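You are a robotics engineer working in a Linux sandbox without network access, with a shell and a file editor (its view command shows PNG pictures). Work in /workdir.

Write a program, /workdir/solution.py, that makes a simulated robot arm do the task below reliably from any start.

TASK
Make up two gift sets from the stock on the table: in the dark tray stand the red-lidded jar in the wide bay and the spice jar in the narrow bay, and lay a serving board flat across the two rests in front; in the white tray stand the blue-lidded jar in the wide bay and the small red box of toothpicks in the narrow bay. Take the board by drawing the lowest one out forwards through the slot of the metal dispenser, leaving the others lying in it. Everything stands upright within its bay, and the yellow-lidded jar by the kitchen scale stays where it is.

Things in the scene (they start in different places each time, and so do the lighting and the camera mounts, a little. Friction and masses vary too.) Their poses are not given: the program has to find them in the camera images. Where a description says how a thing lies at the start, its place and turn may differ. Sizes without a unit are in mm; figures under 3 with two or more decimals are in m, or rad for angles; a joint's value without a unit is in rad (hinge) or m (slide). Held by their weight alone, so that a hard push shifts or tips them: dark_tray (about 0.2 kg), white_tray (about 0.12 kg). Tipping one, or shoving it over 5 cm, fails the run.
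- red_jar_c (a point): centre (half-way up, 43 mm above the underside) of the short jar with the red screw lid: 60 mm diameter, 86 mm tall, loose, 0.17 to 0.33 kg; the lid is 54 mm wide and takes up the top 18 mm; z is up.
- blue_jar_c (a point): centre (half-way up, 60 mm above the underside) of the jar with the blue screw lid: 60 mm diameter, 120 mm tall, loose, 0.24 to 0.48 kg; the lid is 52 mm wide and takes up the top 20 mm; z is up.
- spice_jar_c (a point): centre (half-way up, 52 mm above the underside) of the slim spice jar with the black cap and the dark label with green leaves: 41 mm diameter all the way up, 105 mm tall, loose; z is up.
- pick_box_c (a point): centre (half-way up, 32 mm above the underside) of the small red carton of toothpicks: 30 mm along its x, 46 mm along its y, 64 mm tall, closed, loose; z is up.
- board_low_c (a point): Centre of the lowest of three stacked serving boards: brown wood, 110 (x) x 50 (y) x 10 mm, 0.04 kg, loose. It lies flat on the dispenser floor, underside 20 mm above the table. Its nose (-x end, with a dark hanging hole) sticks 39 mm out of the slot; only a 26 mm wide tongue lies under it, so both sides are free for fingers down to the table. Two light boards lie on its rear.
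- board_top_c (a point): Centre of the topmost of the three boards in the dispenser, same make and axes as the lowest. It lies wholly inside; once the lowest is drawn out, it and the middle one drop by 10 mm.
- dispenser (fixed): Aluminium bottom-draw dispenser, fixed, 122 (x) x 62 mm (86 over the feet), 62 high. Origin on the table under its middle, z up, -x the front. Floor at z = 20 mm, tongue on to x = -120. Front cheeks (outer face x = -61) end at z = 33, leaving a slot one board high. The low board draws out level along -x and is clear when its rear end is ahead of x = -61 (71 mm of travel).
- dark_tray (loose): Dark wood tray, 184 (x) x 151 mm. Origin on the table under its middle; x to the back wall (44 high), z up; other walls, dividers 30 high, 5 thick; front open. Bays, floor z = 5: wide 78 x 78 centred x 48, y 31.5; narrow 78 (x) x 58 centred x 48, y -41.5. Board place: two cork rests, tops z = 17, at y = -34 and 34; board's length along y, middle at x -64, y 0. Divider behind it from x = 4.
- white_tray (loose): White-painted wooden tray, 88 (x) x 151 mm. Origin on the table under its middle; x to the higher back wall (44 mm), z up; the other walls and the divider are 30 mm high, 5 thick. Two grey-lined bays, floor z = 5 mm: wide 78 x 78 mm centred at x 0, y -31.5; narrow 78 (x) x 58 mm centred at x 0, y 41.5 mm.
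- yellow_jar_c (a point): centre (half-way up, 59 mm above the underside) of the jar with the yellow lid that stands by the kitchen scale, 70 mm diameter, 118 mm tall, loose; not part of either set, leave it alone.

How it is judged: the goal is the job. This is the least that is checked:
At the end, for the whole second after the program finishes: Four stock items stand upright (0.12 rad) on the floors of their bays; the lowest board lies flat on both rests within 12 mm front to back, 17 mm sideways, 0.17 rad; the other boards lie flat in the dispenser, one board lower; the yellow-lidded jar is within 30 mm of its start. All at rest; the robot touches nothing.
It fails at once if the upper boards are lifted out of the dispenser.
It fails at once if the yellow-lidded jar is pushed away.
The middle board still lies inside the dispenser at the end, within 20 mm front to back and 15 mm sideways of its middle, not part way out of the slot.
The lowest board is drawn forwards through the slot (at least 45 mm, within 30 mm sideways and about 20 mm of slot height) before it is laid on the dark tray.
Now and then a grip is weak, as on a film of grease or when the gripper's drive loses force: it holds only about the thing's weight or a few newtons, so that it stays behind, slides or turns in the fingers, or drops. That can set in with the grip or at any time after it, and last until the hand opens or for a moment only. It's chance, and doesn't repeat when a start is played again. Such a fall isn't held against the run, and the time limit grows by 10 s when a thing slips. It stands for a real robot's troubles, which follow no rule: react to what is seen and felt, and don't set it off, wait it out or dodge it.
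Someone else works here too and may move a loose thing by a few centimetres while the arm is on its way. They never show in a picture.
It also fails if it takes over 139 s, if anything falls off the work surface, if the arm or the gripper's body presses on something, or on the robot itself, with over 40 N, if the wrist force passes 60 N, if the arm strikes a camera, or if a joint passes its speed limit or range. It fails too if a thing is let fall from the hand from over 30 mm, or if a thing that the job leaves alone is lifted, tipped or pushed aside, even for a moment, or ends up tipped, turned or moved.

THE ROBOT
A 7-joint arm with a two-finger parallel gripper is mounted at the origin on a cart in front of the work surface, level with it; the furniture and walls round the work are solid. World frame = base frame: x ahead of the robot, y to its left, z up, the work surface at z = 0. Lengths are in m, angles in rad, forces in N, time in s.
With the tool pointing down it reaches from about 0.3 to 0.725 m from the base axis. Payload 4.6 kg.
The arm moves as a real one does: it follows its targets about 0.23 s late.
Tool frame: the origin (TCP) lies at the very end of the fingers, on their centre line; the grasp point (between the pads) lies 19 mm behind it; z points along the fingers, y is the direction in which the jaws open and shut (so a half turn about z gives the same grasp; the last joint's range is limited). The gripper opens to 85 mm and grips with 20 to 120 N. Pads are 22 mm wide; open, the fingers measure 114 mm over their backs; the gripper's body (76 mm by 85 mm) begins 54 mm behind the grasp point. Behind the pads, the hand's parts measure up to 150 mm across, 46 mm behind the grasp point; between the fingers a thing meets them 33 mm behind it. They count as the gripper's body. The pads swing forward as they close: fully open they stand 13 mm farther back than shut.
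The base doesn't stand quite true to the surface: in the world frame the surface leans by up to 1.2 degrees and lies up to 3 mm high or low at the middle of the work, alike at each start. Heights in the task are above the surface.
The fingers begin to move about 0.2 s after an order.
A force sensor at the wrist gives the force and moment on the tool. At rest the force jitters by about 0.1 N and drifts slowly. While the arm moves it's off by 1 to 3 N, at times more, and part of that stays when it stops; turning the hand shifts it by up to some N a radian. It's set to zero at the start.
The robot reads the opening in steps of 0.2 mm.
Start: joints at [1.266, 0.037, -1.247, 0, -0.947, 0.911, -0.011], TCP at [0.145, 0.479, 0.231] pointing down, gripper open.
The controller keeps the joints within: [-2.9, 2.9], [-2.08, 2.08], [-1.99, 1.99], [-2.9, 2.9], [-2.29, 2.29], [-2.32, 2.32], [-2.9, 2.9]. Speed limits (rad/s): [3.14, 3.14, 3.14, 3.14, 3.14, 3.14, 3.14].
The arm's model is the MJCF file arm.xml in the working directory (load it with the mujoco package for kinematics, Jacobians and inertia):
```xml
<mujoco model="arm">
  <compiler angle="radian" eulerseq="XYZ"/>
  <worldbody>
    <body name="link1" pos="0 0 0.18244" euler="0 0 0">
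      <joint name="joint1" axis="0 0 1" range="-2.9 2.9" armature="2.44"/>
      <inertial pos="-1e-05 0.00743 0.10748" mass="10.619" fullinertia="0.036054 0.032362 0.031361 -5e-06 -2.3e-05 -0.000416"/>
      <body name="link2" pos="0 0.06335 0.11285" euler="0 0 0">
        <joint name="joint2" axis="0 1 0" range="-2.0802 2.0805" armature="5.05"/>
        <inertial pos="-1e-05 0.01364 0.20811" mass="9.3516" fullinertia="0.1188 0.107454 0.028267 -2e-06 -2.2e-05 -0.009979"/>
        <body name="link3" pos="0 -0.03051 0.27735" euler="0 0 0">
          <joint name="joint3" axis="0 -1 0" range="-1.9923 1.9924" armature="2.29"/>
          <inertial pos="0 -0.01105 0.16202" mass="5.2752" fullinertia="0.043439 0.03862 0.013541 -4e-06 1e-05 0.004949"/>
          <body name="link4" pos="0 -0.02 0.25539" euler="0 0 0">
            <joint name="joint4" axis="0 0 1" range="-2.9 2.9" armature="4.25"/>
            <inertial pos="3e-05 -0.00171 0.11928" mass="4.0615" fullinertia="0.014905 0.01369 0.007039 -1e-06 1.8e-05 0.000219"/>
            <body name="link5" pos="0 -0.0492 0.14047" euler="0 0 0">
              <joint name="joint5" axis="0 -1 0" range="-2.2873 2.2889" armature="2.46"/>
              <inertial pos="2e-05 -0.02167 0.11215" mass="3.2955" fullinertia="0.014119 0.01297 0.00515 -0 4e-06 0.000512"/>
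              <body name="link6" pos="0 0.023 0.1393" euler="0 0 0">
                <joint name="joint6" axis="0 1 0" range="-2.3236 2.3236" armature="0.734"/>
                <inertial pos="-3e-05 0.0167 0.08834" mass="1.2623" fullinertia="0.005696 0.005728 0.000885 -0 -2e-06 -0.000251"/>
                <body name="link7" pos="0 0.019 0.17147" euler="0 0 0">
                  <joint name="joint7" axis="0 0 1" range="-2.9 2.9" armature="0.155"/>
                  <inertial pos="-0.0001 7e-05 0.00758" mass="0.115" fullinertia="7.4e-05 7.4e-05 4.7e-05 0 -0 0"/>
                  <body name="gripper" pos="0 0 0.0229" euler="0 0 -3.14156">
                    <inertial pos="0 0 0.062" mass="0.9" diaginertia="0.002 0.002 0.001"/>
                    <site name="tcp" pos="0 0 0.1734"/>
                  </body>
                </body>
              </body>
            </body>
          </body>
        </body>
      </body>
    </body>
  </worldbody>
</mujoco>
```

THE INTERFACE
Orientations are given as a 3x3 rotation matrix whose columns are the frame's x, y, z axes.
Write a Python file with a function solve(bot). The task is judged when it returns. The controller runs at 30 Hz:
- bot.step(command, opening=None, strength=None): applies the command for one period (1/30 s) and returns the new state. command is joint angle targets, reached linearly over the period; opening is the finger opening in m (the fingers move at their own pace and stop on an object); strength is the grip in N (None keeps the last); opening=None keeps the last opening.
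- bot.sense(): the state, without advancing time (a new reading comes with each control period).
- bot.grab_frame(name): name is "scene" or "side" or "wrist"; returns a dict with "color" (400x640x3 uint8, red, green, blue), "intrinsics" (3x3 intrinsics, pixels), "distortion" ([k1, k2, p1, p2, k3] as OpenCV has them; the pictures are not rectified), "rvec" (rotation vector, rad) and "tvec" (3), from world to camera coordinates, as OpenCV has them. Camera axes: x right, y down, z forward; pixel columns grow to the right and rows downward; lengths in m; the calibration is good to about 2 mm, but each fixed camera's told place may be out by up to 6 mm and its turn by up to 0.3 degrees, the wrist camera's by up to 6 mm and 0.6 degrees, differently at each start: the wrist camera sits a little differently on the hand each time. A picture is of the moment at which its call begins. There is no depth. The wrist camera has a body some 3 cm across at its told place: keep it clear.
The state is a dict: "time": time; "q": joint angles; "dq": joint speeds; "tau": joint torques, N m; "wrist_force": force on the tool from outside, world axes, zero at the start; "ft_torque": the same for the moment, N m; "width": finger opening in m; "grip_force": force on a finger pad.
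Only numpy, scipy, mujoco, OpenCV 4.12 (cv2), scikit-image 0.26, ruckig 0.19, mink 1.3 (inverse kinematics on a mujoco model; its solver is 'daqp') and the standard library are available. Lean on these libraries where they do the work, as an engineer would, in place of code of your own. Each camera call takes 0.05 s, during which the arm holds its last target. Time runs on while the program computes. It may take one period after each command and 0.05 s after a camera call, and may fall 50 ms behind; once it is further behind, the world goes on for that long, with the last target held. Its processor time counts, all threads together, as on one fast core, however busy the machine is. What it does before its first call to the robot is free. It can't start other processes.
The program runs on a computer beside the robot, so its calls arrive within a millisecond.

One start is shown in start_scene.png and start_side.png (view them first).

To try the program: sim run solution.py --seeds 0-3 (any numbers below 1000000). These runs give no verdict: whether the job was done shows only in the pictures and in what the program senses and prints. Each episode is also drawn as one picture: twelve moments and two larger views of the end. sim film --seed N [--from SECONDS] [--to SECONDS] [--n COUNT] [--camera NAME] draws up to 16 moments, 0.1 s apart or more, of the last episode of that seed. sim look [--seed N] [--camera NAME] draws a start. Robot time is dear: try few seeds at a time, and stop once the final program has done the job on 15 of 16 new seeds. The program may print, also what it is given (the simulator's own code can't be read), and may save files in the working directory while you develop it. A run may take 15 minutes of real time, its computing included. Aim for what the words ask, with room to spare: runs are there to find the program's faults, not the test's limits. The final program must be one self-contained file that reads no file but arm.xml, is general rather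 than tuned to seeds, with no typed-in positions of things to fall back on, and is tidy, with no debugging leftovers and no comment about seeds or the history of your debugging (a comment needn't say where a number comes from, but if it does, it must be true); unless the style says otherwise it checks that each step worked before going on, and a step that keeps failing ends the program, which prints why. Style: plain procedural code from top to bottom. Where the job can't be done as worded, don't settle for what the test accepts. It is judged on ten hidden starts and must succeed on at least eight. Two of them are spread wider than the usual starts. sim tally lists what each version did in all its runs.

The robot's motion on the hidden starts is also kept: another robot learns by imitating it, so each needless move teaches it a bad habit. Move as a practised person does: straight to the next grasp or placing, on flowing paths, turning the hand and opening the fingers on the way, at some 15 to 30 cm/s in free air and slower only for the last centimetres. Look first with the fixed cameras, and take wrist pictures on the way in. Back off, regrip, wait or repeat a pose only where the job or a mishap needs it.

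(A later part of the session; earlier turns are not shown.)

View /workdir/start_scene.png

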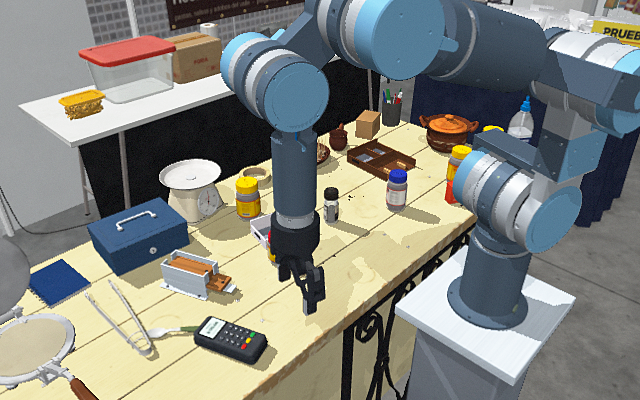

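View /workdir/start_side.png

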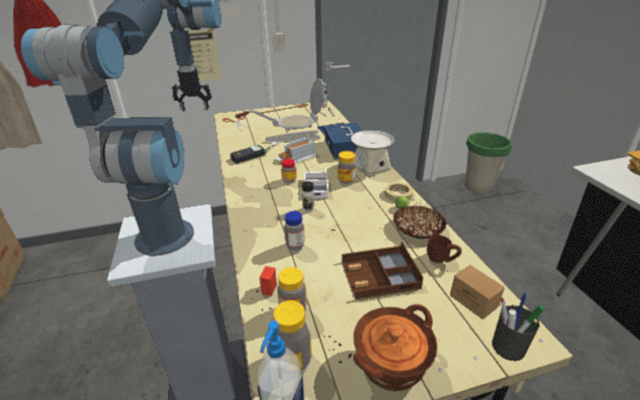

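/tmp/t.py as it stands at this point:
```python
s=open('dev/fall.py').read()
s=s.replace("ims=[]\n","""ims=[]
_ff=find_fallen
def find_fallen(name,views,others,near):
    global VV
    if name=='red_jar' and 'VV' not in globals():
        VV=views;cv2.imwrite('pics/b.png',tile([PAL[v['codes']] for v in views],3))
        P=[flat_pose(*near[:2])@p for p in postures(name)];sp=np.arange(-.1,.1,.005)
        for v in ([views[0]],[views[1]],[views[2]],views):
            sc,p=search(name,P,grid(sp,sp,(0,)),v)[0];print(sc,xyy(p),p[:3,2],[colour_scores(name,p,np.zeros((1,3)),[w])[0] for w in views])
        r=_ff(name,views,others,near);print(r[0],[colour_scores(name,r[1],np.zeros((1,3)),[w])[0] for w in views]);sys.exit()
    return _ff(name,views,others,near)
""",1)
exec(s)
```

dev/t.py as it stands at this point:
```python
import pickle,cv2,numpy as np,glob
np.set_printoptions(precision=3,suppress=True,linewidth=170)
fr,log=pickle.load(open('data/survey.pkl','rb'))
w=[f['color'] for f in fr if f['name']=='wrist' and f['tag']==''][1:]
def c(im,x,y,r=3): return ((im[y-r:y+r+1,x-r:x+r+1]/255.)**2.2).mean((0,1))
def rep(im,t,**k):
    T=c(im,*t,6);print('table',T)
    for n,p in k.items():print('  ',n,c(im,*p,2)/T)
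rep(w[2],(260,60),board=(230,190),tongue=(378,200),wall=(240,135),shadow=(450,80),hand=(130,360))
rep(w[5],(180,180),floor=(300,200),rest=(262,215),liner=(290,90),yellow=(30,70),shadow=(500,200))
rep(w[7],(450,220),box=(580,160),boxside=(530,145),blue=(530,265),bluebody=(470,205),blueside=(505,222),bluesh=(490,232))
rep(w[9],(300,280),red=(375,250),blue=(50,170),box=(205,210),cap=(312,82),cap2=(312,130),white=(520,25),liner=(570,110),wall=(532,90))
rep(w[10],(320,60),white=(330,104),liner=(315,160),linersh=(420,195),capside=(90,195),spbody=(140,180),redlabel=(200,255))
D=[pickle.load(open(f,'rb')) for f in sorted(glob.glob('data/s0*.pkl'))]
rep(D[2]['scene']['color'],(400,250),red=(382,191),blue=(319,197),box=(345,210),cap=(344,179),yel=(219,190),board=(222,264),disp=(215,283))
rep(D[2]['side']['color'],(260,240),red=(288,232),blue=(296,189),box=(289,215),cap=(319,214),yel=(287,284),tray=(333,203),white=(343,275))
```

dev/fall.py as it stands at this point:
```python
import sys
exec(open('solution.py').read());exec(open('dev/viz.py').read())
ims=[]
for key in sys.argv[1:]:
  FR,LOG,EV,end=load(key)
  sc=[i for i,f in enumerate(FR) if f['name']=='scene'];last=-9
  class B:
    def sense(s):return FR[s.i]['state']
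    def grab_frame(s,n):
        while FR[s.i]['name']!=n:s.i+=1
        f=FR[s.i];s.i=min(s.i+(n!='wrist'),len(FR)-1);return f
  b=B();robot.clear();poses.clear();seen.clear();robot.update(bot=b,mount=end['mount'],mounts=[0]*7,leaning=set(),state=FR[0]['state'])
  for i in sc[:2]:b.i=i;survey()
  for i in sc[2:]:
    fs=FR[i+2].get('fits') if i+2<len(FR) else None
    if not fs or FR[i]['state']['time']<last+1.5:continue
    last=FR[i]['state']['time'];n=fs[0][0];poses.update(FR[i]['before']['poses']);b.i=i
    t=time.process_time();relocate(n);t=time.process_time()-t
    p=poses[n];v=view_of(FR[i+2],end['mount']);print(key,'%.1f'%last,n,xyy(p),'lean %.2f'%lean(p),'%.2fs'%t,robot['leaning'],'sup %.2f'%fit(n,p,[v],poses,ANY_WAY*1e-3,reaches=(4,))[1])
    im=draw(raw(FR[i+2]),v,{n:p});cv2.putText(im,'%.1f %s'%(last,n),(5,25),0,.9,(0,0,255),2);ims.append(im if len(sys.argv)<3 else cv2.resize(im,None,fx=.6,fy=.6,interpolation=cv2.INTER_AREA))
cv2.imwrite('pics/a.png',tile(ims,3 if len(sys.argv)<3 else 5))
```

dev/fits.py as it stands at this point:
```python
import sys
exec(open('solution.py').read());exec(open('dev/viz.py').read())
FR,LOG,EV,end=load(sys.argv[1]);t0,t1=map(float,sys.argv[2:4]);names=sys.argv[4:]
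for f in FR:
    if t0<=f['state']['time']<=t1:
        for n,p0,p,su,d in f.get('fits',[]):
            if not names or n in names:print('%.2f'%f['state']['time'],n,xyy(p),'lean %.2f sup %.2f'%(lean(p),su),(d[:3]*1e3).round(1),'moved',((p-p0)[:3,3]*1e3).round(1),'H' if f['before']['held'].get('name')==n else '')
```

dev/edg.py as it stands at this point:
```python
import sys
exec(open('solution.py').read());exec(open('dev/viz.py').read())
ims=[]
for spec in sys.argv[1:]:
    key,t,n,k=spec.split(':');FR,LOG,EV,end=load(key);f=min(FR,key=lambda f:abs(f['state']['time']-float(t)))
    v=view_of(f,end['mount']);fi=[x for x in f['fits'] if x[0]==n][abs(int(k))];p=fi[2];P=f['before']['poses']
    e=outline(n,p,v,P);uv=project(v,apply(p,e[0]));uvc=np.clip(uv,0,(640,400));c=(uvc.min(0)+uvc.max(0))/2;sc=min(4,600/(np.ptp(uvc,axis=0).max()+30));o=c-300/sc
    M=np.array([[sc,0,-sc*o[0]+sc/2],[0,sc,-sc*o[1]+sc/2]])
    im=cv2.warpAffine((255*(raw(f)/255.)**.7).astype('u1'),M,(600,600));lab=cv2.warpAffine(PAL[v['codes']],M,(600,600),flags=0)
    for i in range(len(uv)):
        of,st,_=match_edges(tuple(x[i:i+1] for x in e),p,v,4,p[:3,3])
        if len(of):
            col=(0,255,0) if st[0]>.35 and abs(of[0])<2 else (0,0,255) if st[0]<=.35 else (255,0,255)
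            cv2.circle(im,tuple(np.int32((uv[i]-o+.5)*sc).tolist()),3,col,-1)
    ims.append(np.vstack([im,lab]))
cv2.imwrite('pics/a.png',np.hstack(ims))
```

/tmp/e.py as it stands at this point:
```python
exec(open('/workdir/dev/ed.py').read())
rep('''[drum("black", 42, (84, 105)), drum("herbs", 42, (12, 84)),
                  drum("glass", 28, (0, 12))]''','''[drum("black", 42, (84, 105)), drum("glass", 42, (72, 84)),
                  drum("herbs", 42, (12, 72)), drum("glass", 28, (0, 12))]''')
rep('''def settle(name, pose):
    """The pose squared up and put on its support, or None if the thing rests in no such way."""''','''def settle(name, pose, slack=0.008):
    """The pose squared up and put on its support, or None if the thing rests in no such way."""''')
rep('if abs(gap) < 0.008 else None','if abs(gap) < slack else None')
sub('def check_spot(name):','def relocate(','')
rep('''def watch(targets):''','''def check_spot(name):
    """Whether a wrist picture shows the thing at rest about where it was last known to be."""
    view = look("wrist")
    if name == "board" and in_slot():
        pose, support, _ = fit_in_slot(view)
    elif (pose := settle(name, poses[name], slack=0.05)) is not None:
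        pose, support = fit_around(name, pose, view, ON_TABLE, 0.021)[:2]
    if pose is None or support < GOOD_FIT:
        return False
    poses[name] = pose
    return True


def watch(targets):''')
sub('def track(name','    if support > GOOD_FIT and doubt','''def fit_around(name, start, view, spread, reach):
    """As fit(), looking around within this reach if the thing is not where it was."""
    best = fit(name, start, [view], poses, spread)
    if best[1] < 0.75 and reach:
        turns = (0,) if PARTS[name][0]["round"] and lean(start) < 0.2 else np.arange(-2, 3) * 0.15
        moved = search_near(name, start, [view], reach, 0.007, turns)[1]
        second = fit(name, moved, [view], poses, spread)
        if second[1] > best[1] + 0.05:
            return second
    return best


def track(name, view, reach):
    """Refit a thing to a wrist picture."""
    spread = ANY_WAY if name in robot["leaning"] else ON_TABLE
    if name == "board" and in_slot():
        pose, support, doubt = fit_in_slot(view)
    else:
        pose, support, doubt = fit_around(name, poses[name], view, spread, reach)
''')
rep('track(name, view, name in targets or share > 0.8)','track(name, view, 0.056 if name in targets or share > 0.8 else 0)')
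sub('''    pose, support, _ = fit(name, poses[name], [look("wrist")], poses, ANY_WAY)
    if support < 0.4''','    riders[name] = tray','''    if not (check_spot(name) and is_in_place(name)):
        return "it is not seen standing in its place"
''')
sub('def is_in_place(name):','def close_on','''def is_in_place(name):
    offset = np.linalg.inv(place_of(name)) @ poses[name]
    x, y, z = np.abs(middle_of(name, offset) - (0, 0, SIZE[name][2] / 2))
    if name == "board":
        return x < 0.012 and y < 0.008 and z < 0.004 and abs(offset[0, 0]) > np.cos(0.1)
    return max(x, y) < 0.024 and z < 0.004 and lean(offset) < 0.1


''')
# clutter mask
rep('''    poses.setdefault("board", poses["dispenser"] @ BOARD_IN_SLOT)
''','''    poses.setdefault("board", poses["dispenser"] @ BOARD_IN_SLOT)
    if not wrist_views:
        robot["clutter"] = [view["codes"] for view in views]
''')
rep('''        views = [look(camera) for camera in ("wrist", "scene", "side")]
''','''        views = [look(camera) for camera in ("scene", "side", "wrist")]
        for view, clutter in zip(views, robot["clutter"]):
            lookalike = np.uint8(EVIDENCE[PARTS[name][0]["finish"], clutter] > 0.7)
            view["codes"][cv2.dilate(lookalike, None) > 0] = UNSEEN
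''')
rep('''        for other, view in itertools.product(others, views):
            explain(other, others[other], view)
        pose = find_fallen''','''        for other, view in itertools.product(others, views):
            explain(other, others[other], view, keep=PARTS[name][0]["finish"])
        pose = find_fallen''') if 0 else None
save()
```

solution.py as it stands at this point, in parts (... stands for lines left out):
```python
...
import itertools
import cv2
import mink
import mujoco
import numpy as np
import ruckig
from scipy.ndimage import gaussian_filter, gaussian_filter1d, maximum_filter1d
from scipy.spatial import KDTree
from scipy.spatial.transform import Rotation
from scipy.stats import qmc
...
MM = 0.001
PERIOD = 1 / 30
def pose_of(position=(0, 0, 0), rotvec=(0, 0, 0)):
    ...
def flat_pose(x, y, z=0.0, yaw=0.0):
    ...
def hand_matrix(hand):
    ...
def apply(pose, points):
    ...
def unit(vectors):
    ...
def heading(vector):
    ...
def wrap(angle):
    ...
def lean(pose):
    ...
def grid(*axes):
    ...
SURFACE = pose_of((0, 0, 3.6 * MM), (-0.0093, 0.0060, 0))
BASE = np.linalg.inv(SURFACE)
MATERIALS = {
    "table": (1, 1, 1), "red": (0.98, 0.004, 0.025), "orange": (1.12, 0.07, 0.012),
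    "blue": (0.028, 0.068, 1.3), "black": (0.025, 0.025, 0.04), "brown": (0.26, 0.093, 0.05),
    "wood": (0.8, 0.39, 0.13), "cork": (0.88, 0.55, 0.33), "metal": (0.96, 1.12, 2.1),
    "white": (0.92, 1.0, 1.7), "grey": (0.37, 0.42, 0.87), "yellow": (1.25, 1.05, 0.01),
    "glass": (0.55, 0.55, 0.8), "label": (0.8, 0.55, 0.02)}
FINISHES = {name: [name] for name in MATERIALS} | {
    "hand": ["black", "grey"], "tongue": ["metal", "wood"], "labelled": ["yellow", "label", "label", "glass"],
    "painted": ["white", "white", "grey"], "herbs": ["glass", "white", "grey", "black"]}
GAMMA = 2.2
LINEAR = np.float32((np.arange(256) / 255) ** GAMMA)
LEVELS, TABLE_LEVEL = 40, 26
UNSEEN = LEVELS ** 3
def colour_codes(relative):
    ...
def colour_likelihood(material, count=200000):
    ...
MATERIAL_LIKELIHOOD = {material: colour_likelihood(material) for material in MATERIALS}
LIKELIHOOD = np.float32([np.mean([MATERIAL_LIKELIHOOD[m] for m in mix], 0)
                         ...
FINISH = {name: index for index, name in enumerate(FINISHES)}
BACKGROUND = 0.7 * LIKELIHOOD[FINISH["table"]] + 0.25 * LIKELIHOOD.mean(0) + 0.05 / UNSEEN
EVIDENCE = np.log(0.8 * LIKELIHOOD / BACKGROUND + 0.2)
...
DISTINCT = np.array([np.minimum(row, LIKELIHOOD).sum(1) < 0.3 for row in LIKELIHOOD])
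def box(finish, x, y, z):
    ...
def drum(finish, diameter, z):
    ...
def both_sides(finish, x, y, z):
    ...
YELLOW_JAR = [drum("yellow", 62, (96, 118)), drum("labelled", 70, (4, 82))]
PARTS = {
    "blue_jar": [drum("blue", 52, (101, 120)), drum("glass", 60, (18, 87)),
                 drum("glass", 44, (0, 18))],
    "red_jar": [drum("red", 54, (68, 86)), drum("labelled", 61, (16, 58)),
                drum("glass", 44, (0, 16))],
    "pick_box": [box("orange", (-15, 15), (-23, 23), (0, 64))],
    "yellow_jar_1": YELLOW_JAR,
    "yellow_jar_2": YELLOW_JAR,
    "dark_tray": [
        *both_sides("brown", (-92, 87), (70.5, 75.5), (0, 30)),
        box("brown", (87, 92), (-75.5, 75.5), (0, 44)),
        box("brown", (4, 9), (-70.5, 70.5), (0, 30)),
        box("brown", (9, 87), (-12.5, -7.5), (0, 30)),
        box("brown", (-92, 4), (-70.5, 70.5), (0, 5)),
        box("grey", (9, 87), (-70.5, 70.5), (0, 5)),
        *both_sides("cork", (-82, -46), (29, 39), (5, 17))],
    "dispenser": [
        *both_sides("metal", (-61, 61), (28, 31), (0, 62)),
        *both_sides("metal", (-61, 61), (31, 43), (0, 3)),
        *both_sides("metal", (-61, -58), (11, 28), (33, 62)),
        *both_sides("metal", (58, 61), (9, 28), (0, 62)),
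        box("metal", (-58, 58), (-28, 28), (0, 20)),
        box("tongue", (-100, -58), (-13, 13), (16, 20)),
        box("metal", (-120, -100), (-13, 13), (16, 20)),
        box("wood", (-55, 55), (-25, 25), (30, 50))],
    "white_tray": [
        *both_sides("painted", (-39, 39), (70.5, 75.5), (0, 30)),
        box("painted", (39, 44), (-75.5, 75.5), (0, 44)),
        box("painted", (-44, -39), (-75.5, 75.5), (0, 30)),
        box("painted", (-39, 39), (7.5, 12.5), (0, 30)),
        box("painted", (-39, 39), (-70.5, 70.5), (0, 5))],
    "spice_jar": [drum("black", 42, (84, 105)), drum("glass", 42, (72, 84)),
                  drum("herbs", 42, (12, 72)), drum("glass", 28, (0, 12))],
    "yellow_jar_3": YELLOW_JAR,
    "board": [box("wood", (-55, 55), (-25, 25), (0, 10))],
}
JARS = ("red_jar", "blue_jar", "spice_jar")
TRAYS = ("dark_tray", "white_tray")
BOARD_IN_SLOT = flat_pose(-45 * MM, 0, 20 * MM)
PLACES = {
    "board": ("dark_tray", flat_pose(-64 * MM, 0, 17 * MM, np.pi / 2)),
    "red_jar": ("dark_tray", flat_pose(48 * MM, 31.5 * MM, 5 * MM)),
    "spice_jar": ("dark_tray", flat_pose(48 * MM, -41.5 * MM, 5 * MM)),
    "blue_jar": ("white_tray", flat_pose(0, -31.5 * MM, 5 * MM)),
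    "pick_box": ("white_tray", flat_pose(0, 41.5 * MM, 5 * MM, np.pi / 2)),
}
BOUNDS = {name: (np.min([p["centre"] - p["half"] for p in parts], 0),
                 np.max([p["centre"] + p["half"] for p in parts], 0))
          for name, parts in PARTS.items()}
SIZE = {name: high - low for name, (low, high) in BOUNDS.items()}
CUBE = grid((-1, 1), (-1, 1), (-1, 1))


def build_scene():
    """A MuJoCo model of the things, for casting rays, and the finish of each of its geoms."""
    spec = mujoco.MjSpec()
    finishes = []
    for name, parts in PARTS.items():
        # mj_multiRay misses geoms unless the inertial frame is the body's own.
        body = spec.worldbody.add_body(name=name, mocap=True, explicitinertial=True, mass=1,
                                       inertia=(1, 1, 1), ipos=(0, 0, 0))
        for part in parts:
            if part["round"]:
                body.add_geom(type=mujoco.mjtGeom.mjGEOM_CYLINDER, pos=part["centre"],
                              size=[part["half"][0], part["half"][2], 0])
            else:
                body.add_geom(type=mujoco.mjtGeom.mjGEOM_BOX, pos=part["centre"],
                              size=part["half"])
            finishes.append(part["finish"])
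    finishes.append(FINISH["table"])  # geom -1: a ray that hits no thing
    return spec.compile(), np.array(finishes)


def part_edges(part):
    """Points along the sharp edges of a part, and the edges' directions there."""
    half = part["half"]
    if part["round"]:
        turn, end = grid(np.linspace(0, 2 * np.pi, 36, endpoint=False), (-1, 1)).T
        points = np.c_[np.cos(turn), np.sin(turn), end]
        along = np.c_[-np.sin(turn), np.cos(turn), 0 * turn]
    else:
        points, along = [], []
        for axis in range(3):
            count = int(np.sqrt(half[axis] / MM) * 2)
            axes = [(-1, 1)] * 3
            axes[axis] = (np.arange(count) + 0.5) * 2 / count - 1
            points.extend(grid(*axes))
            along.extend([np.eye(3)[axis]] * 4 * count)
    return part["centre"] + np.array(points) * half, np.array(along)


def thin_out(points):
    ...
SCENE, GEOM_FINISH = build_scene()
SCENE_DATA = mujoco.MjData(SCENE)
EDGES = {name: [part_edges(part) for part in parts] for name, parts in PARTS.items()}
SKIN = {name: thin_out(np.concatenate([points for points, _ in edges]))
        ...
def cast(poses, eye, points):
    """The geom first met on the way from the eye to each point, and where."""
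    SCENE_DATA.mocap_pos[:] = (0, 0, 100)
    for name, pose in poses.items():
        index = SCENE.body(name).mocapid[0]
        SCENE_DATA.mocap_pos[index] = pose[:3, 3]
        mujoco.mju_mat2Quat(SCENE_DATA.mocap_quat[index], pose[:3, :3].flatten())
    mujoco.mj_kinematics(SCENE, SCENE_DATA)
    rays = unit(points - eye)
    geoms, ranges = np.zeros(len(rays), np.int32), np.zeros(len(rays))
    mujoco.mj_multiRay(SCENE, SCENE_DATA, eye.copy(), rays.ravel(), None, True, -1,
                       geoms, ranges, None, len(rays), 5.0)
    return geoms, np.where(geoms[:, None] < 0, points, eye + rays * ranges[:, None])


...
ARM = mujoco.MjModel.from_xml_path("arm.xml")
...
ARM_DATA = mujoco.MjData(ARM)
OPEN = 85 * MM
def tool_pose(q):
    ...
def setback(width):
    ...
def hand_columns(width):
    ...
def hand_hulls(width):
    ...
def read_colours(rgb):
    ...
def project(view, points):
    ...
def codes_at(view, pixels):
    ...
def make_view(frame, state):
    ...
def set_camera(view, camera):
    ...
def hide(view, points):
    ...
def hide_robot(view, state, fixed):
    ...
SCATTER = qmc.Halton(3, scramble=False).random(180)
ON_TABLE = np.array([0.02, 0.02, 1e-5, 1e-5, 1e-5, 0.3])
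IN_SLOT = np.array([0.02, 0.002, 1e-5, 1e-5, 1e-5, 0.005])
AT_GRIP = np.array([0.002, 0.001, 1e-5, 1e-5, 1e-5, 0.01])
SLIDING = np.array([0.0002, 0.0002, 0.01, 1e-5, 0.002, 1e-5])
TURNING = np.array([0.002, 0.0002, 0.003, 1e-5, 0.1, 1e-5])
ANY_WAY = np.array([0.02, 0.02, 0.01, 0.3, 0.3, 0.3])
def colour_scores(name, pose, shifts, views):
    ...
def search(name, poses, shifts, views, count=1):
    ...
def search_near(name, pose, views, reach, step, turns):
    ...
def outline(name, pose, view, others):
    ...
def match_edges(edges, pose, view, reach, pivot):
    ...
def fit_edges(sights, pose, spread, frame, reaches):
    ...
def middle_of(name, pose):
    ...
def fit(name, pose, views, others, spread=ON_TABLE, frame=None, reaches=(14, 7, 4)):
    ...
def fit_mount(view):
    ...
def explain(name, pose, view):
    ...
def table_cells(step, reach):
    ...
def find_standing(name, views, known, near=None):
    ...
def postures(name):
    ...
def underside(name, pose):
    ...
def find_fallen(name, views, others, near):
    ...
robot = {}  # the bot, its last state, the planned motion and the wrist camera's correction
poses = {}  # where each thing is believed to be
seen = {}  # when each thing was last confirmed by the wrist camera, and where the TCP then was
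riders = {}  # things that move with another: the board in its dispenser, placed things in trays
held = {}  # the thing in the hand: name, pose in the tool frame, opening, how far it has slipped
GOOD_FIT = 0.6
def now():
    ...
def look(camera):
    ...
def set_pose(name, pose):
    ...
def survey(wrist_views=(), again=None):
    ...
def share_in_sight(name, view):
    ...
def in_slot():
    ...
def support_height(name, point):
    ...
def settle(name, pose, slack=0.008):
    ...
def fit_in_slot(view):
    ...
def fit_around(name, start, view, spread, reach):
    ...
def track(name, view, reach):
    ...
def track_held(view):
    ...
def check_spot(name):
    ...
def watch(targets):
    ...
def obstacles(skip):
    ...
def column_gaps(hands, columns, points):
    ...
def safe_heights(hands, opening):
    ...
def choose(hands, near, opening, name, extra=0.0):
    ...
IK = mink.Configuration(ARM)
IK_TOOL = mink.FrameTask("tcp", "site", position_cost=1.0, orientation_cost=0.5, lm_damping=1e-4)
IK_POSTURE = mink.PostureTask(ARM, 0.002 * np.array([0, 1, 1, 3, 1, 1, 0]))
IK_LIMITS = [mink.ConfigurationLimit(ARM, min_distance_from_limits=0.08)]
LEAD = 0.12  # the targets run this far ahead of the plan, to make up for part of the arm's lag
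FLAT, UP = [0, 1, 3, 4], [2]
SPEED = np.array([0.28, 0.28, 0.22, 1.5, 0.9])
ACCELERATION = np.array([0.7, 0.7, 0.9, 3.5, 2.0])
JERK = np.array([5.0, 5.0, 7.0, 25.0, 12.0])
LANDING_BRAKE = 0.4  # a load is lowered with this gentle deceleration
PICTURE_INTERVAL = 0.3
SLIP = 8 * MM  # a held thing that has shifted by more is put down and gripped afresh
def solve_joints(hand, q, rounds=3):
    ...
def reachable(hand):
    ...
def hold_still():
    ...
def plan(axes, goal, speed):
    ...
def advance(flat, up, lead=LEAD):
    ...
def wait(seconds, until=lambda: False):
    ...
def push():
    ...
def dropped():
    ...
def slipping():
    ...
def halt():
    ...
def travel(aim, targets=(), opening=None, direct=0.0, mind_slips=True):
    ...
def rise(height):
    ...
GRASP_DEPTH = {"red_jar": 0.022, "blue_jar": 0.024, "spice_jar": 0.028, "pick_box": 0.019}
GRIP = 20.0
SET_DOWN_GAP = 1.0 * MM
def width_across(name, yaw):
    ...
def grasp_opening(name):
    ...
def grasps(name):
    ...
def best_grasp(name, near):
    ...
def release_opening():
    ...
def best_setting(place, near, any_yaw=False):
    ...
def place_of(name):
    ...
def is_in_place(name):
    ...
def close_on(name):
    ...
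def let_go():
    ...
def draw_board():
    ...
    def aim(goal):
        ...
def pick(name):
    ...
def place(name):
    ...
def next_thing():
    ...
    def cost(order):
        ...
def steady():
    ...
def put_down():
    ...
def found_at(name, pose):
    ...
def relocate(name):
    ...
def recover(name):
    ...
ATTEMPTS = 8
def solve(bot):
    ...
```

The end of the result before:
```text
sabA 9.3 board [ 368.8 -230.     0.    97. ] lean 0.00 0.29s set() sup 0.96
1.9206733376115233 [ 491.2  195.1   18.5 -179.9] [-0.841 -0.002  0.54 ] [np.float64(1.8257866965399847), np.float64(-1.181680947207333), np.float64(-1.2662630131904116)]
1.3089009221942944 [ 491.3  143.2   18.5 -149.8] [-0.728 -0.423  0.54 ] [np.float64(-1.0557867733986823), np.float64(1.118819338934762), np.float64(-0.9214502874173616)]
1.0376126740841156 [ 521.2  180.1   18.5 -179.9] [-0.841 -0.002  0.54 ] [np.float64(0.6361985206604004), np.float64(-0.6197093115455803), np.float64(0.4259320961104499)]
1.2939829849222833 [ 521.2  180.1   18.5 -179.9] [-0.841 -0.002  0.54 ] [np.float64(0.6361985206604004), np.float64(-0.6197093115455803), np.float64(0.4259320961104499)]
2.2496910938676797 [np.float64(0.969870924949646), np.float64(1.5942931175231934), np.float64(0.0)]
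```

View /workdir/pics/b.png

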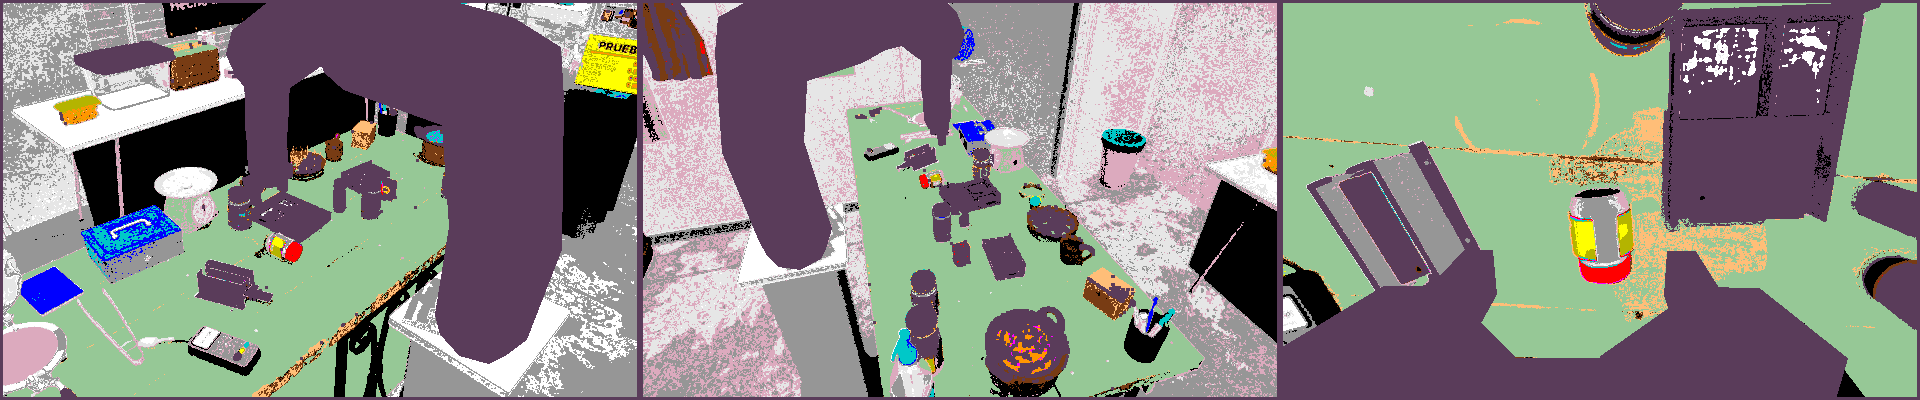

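```bash
cd /workdir && cat > /tmp/t.py <<'E'
import sys
exec(open('solution.py').read());import time
print(mujoco.__version__)
rng=np.random.default_rng(0)
for name in ('red_jar','pick_box','dark_tray','board'):
  for mode in ('up','any'):
    bad=0;tot=0
    for k in range(200):
        p=pose_of(rng.uniform(-.1,.1,3)*(1,1,0),Rotation.random(random_state=k).as_rotvec() if mode=='any' else (0,0,rng.uniform(-3,3)))
        eye=rng.uniform((-.2,-.2,.12),(.2,.2,.4));lo,hi=BOUNDS[name];pts=apply(p,lo+SCATTER[:60]*(hi-lo))
        g,_=cast({name:p},eye,pts);gi=np.zeros(1,np.int32);h=[]
        for r in unit(pts-eye):mujoco.mj_ray(SCENE,SCENE_DATA,eye,r,None,True,-1,gi);h.append(gi[0])
        bad+=(g!=h).sum();tot+=60
    print(name,mode,bad/tot)
t=time.process_time()
for r in unit(np.tile(pts,(100,1))-eye):mujoco.mj_ray(SCENE,SCENE_DATA,eye,r,None,True,-1,gi)
print((time.process_time()-t)/6000)
t=time.process_time();cast({name:p},eye,np.tile(pts,(100,1)));print((time.process_time()-t)/6000)
print(SCENE.body_bvhadr,SCENE.bvh_aabb[SCENE.body('red_jar').bvhadr[0]] if hasattr(SCENE.body('red_jar'),'bvhadr') else SCENE.bvh_aabb[SCENE.body_bvhadr[2]], SCENE.geom_aabb[3:6])
E
python /tmp/t.py
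```

```text
3.10.0
red_jar up 0.0
red_jar any 0.14625
pick_box up 0.0
pick_box any 0.21383333333333332
dark_tray up 0.0
dark_tray any 0.0004166666666666667
board up 0.0
board any 0.0006666666666666666
1.3747111666666535e-06
1.6704333333332026e-07
[-1  0  5 10 11 14 17 34 57 68 75 78] [0.     0.     0.043  0.0305 0.0305 0.043 ] [[0.     0.     0.     0.027  0.027  0.009 ]
 [0.     0.     0.     0.0305 0.0305 0.021 ]
 [0.     0.     0.     0.022  0.022  0.008 ]]
```

```bash
cd /workdir && cat > /tmp/e.py <<'E'
exec(open('/workdir/dev/ed.py').read())
rep('''CUBE = grid(''','''CENTRE = {name: (low + high) / 2 for name, (low, high) in BOUNDS.items()}
CUBE = grid(''')
rep('''        # mj_multiRay misses geoms unless the inertial frame is the body's own.
''','''        # mj_multiRay misses geoms unless a body's frame and inertia are centred on its bounds.
''')
rep('''            if part["round"]:
                body.add_geom(type=mujoco.mjtGeom.mjGEOM_CYLINDER, pos=part["centre"],
                              size=[part["half"][0], part["half"][2], 0])
            else:
                body.add_geom(type=mujoco.mjtGeom.mjGEOM_BOX, pos=part["centre"],
                              size=part["half"])
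''','''            centre, half = part["centre"] - CENTRE[name], part["half"]
            if part["round"]:
                body.add_geom(type=mujoco.mjtGeom.mjGEOM_CYLINDER, pos=centre, size=[*half[1:], 0])
            else:
                body.add_geom(type=mujoco.mjtGeom.mjGEOM_BOX, pos=centre, size=half)
''')
rep('SCENE_DATA.mocap_pos[index] = pose[:3, 3]','SCENE_DATA.mocap_pos[index] = apply(pose, CENTRE[name])')
save()
E
python /tmp/e.py; python /tmp/t.py | head -9; python dev/fall.py sabA
```

View /workdir/pics/a.png

```text
3.10.0
red_jar up 0.0
red_jar any 0.0
pick_box up 0.0
pick_box any 0.0
dark_tray up 0.0
dark_tray any 0.0
board up 0.0
board any 0.0
sabA 9.3 board [ 368.8 -230.     0.    97. ] lean 0.00 0.25s set() sup 0.96
sabA 21.1 red_jar [531.  183.2  47.4   7.1] lean 1.81 0.36s {'red_jar'} sup 0.80
sabA 28.5 blue_jar [ 374.9  136.6   29.7 -100.2] lean 1.57 0.34s {'red_jar'} sup 0.56
sabA 36.9 spice_jar [ 532.8 -156.1   20.5 -124.4] lean 1.57 0.41s {'red_jar'} sup 0.52
sabA 40.1 pick_box [ 470.7 -246.3   21.9  -79.4] lean 0.56 0.55s {'pick_box', 'red_jar'} sup 0.73
sabA 47.5 pick_box [581.8 229.   15.  -44.7] lean 1.57 0.59s {'red_jar'} sup 0.93
sabA 51.4 pick_box [581.6 229.1  15.  -34.8] lean 1.57 0.61s {'red_jar'} sup 0.91
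sabA 53.5 pick_box [581.3 228.7  15.   -0.6] lean 1.57 0.58s {'red_jar'} sup 0.93
sabA 65.8 blue_jar [ 379.5  141.1   21.  -142.7] lean 1.64 0.35s {'blue_jar', 'red_jar'} sup 0.61
sabA 70.5 red_jar [471.2 180.8  -3.  110.8] lean 0.99 0.61s {'blue_jar', 'red_jar'} sup 0.00
```

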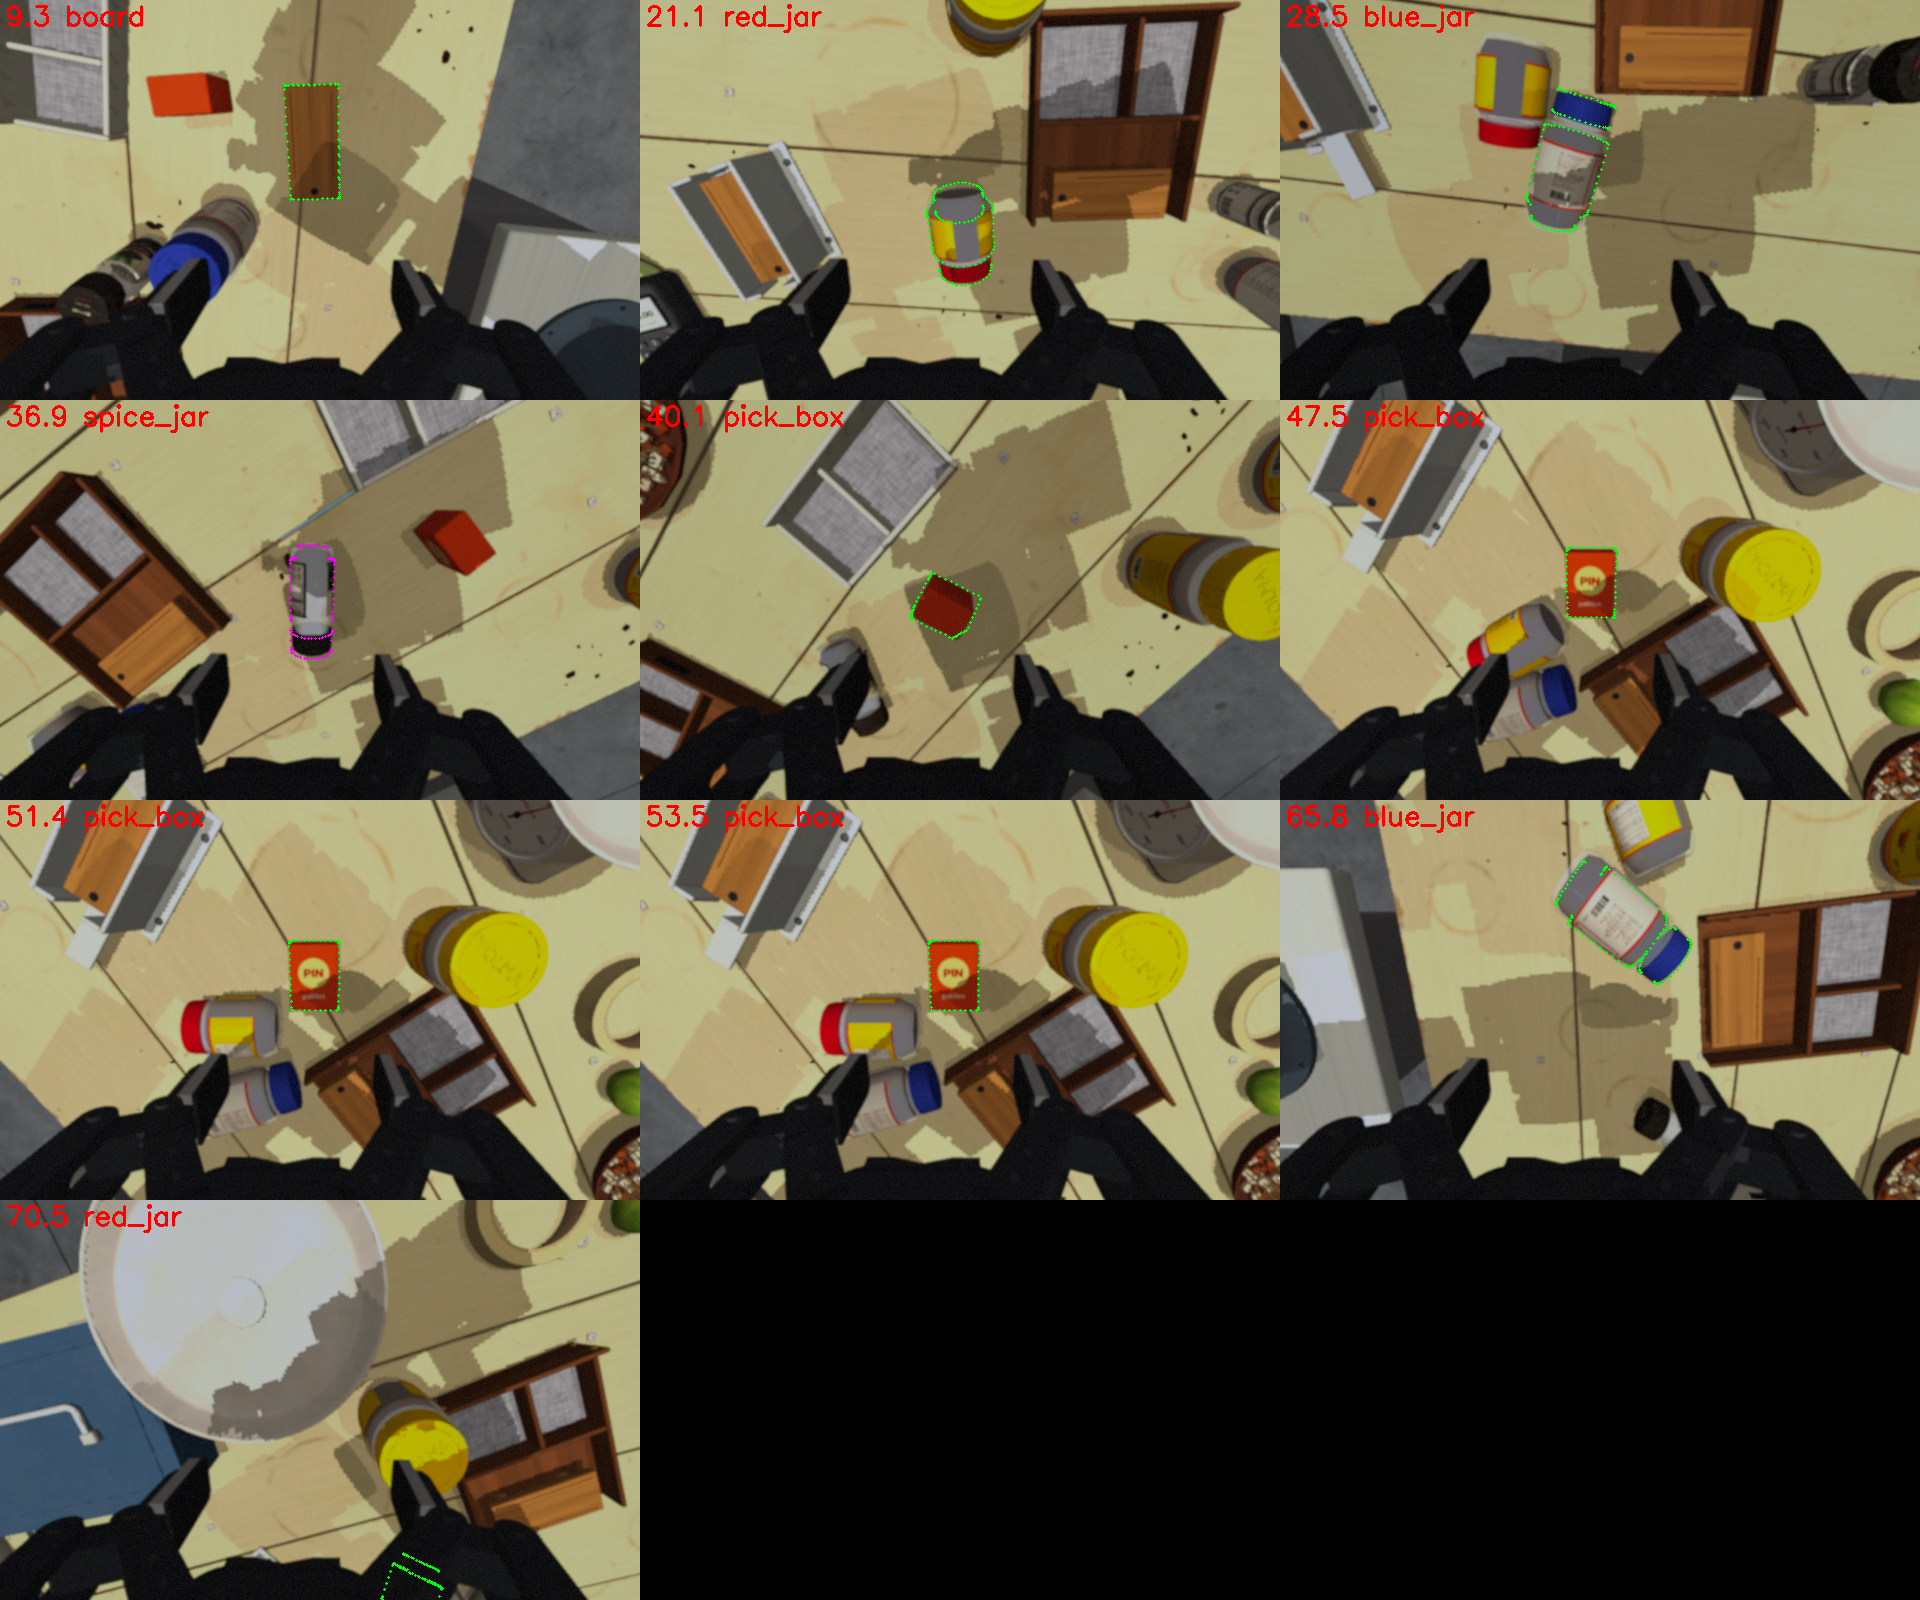

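```bash
cd /workdir && python dev/fits.py sabA 37.5 40 pick_box; python dev/edg.py sabA:38.5:pick_box:0 sabA:39.1:pick_box:1 sabA:38.15:pick_box:0
```

View /workdir/pics/a.png

```text
37.79 pick_box [ 462.9 -274.3   -0.    33.6] lean 0.00 sup 0.21 [1.7 1.  0. ] moved [-13.1   1.7  -0. ] 
37.79 pick_box [ 470.8 -273.7   -0.    63.4] lean 0.00 sup 0.37 [1.  0.7 0. ] moved [ 1.8 -4.7 -0. ] 
38.14 pick_box [ 473.4 -268.3   -0.    51.4] lean 0.00 sup 0.15 [0.9 1.2 0. ] moved [-2.6  7.7 -0. ] 
38.14 pick_box [ 472.6 -263.1    0.    59.7] lean 0.00 sup 0.23 [0.6 0.7 0. ] moved [ 3.6 -1.1  0. ] 
38.49 pick_box [ 473.9 -271.    -0.    45.5] lean 0.00 sup 0.25 [0.5 0.9 0. ] moved [-2.1  5.  -0. ] 
38.49 pick_box [ 464.1 -256.     0.    12.5] lean 0.00 sup 0.40 [0.6 0.6 0. ] moved [2.1 6.  0. ] 
38.84 pick_box [ 473.8 -271.1    0.    45.2] lean 0.00 sup 0.25 [0.6 1.  0. ] moved [-2.2  4.9  0. ] 
38.84 pick_box [ 464.4 -255.9    0.     9.9] lean 0.00 sup 0.42 [0.6 0.5 0. ] moved [2.4 6.1 0. ] 
39.19 pick_box [ 474.3 -271.5   -0.    43.7] lean 0.00 sup 0.21 [0.6 1.1 0. ] moved [-1.7  4.5 -0. ] 
39.19 pick_box [ 471.6 -268.6   -0.    64. ] lean 0.00 sup 0.44 [0.4 0.9 0. ] moved [ 2.6  0.4 -0. ] 
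39.24 pick_box [ 474.2 -271.5   -0.    44.3] lean 0.00 sup 0.21 [0.6 1.1 0. ] moved [-1.8  4.5 -0. ] 
39.24 pick_box [ 471.7 -268.7   -0.    63.6] lean 0.00 sup 0.45 [0.4 0.9 0. ] moved [ 2.7  0.3 -0. ]
```

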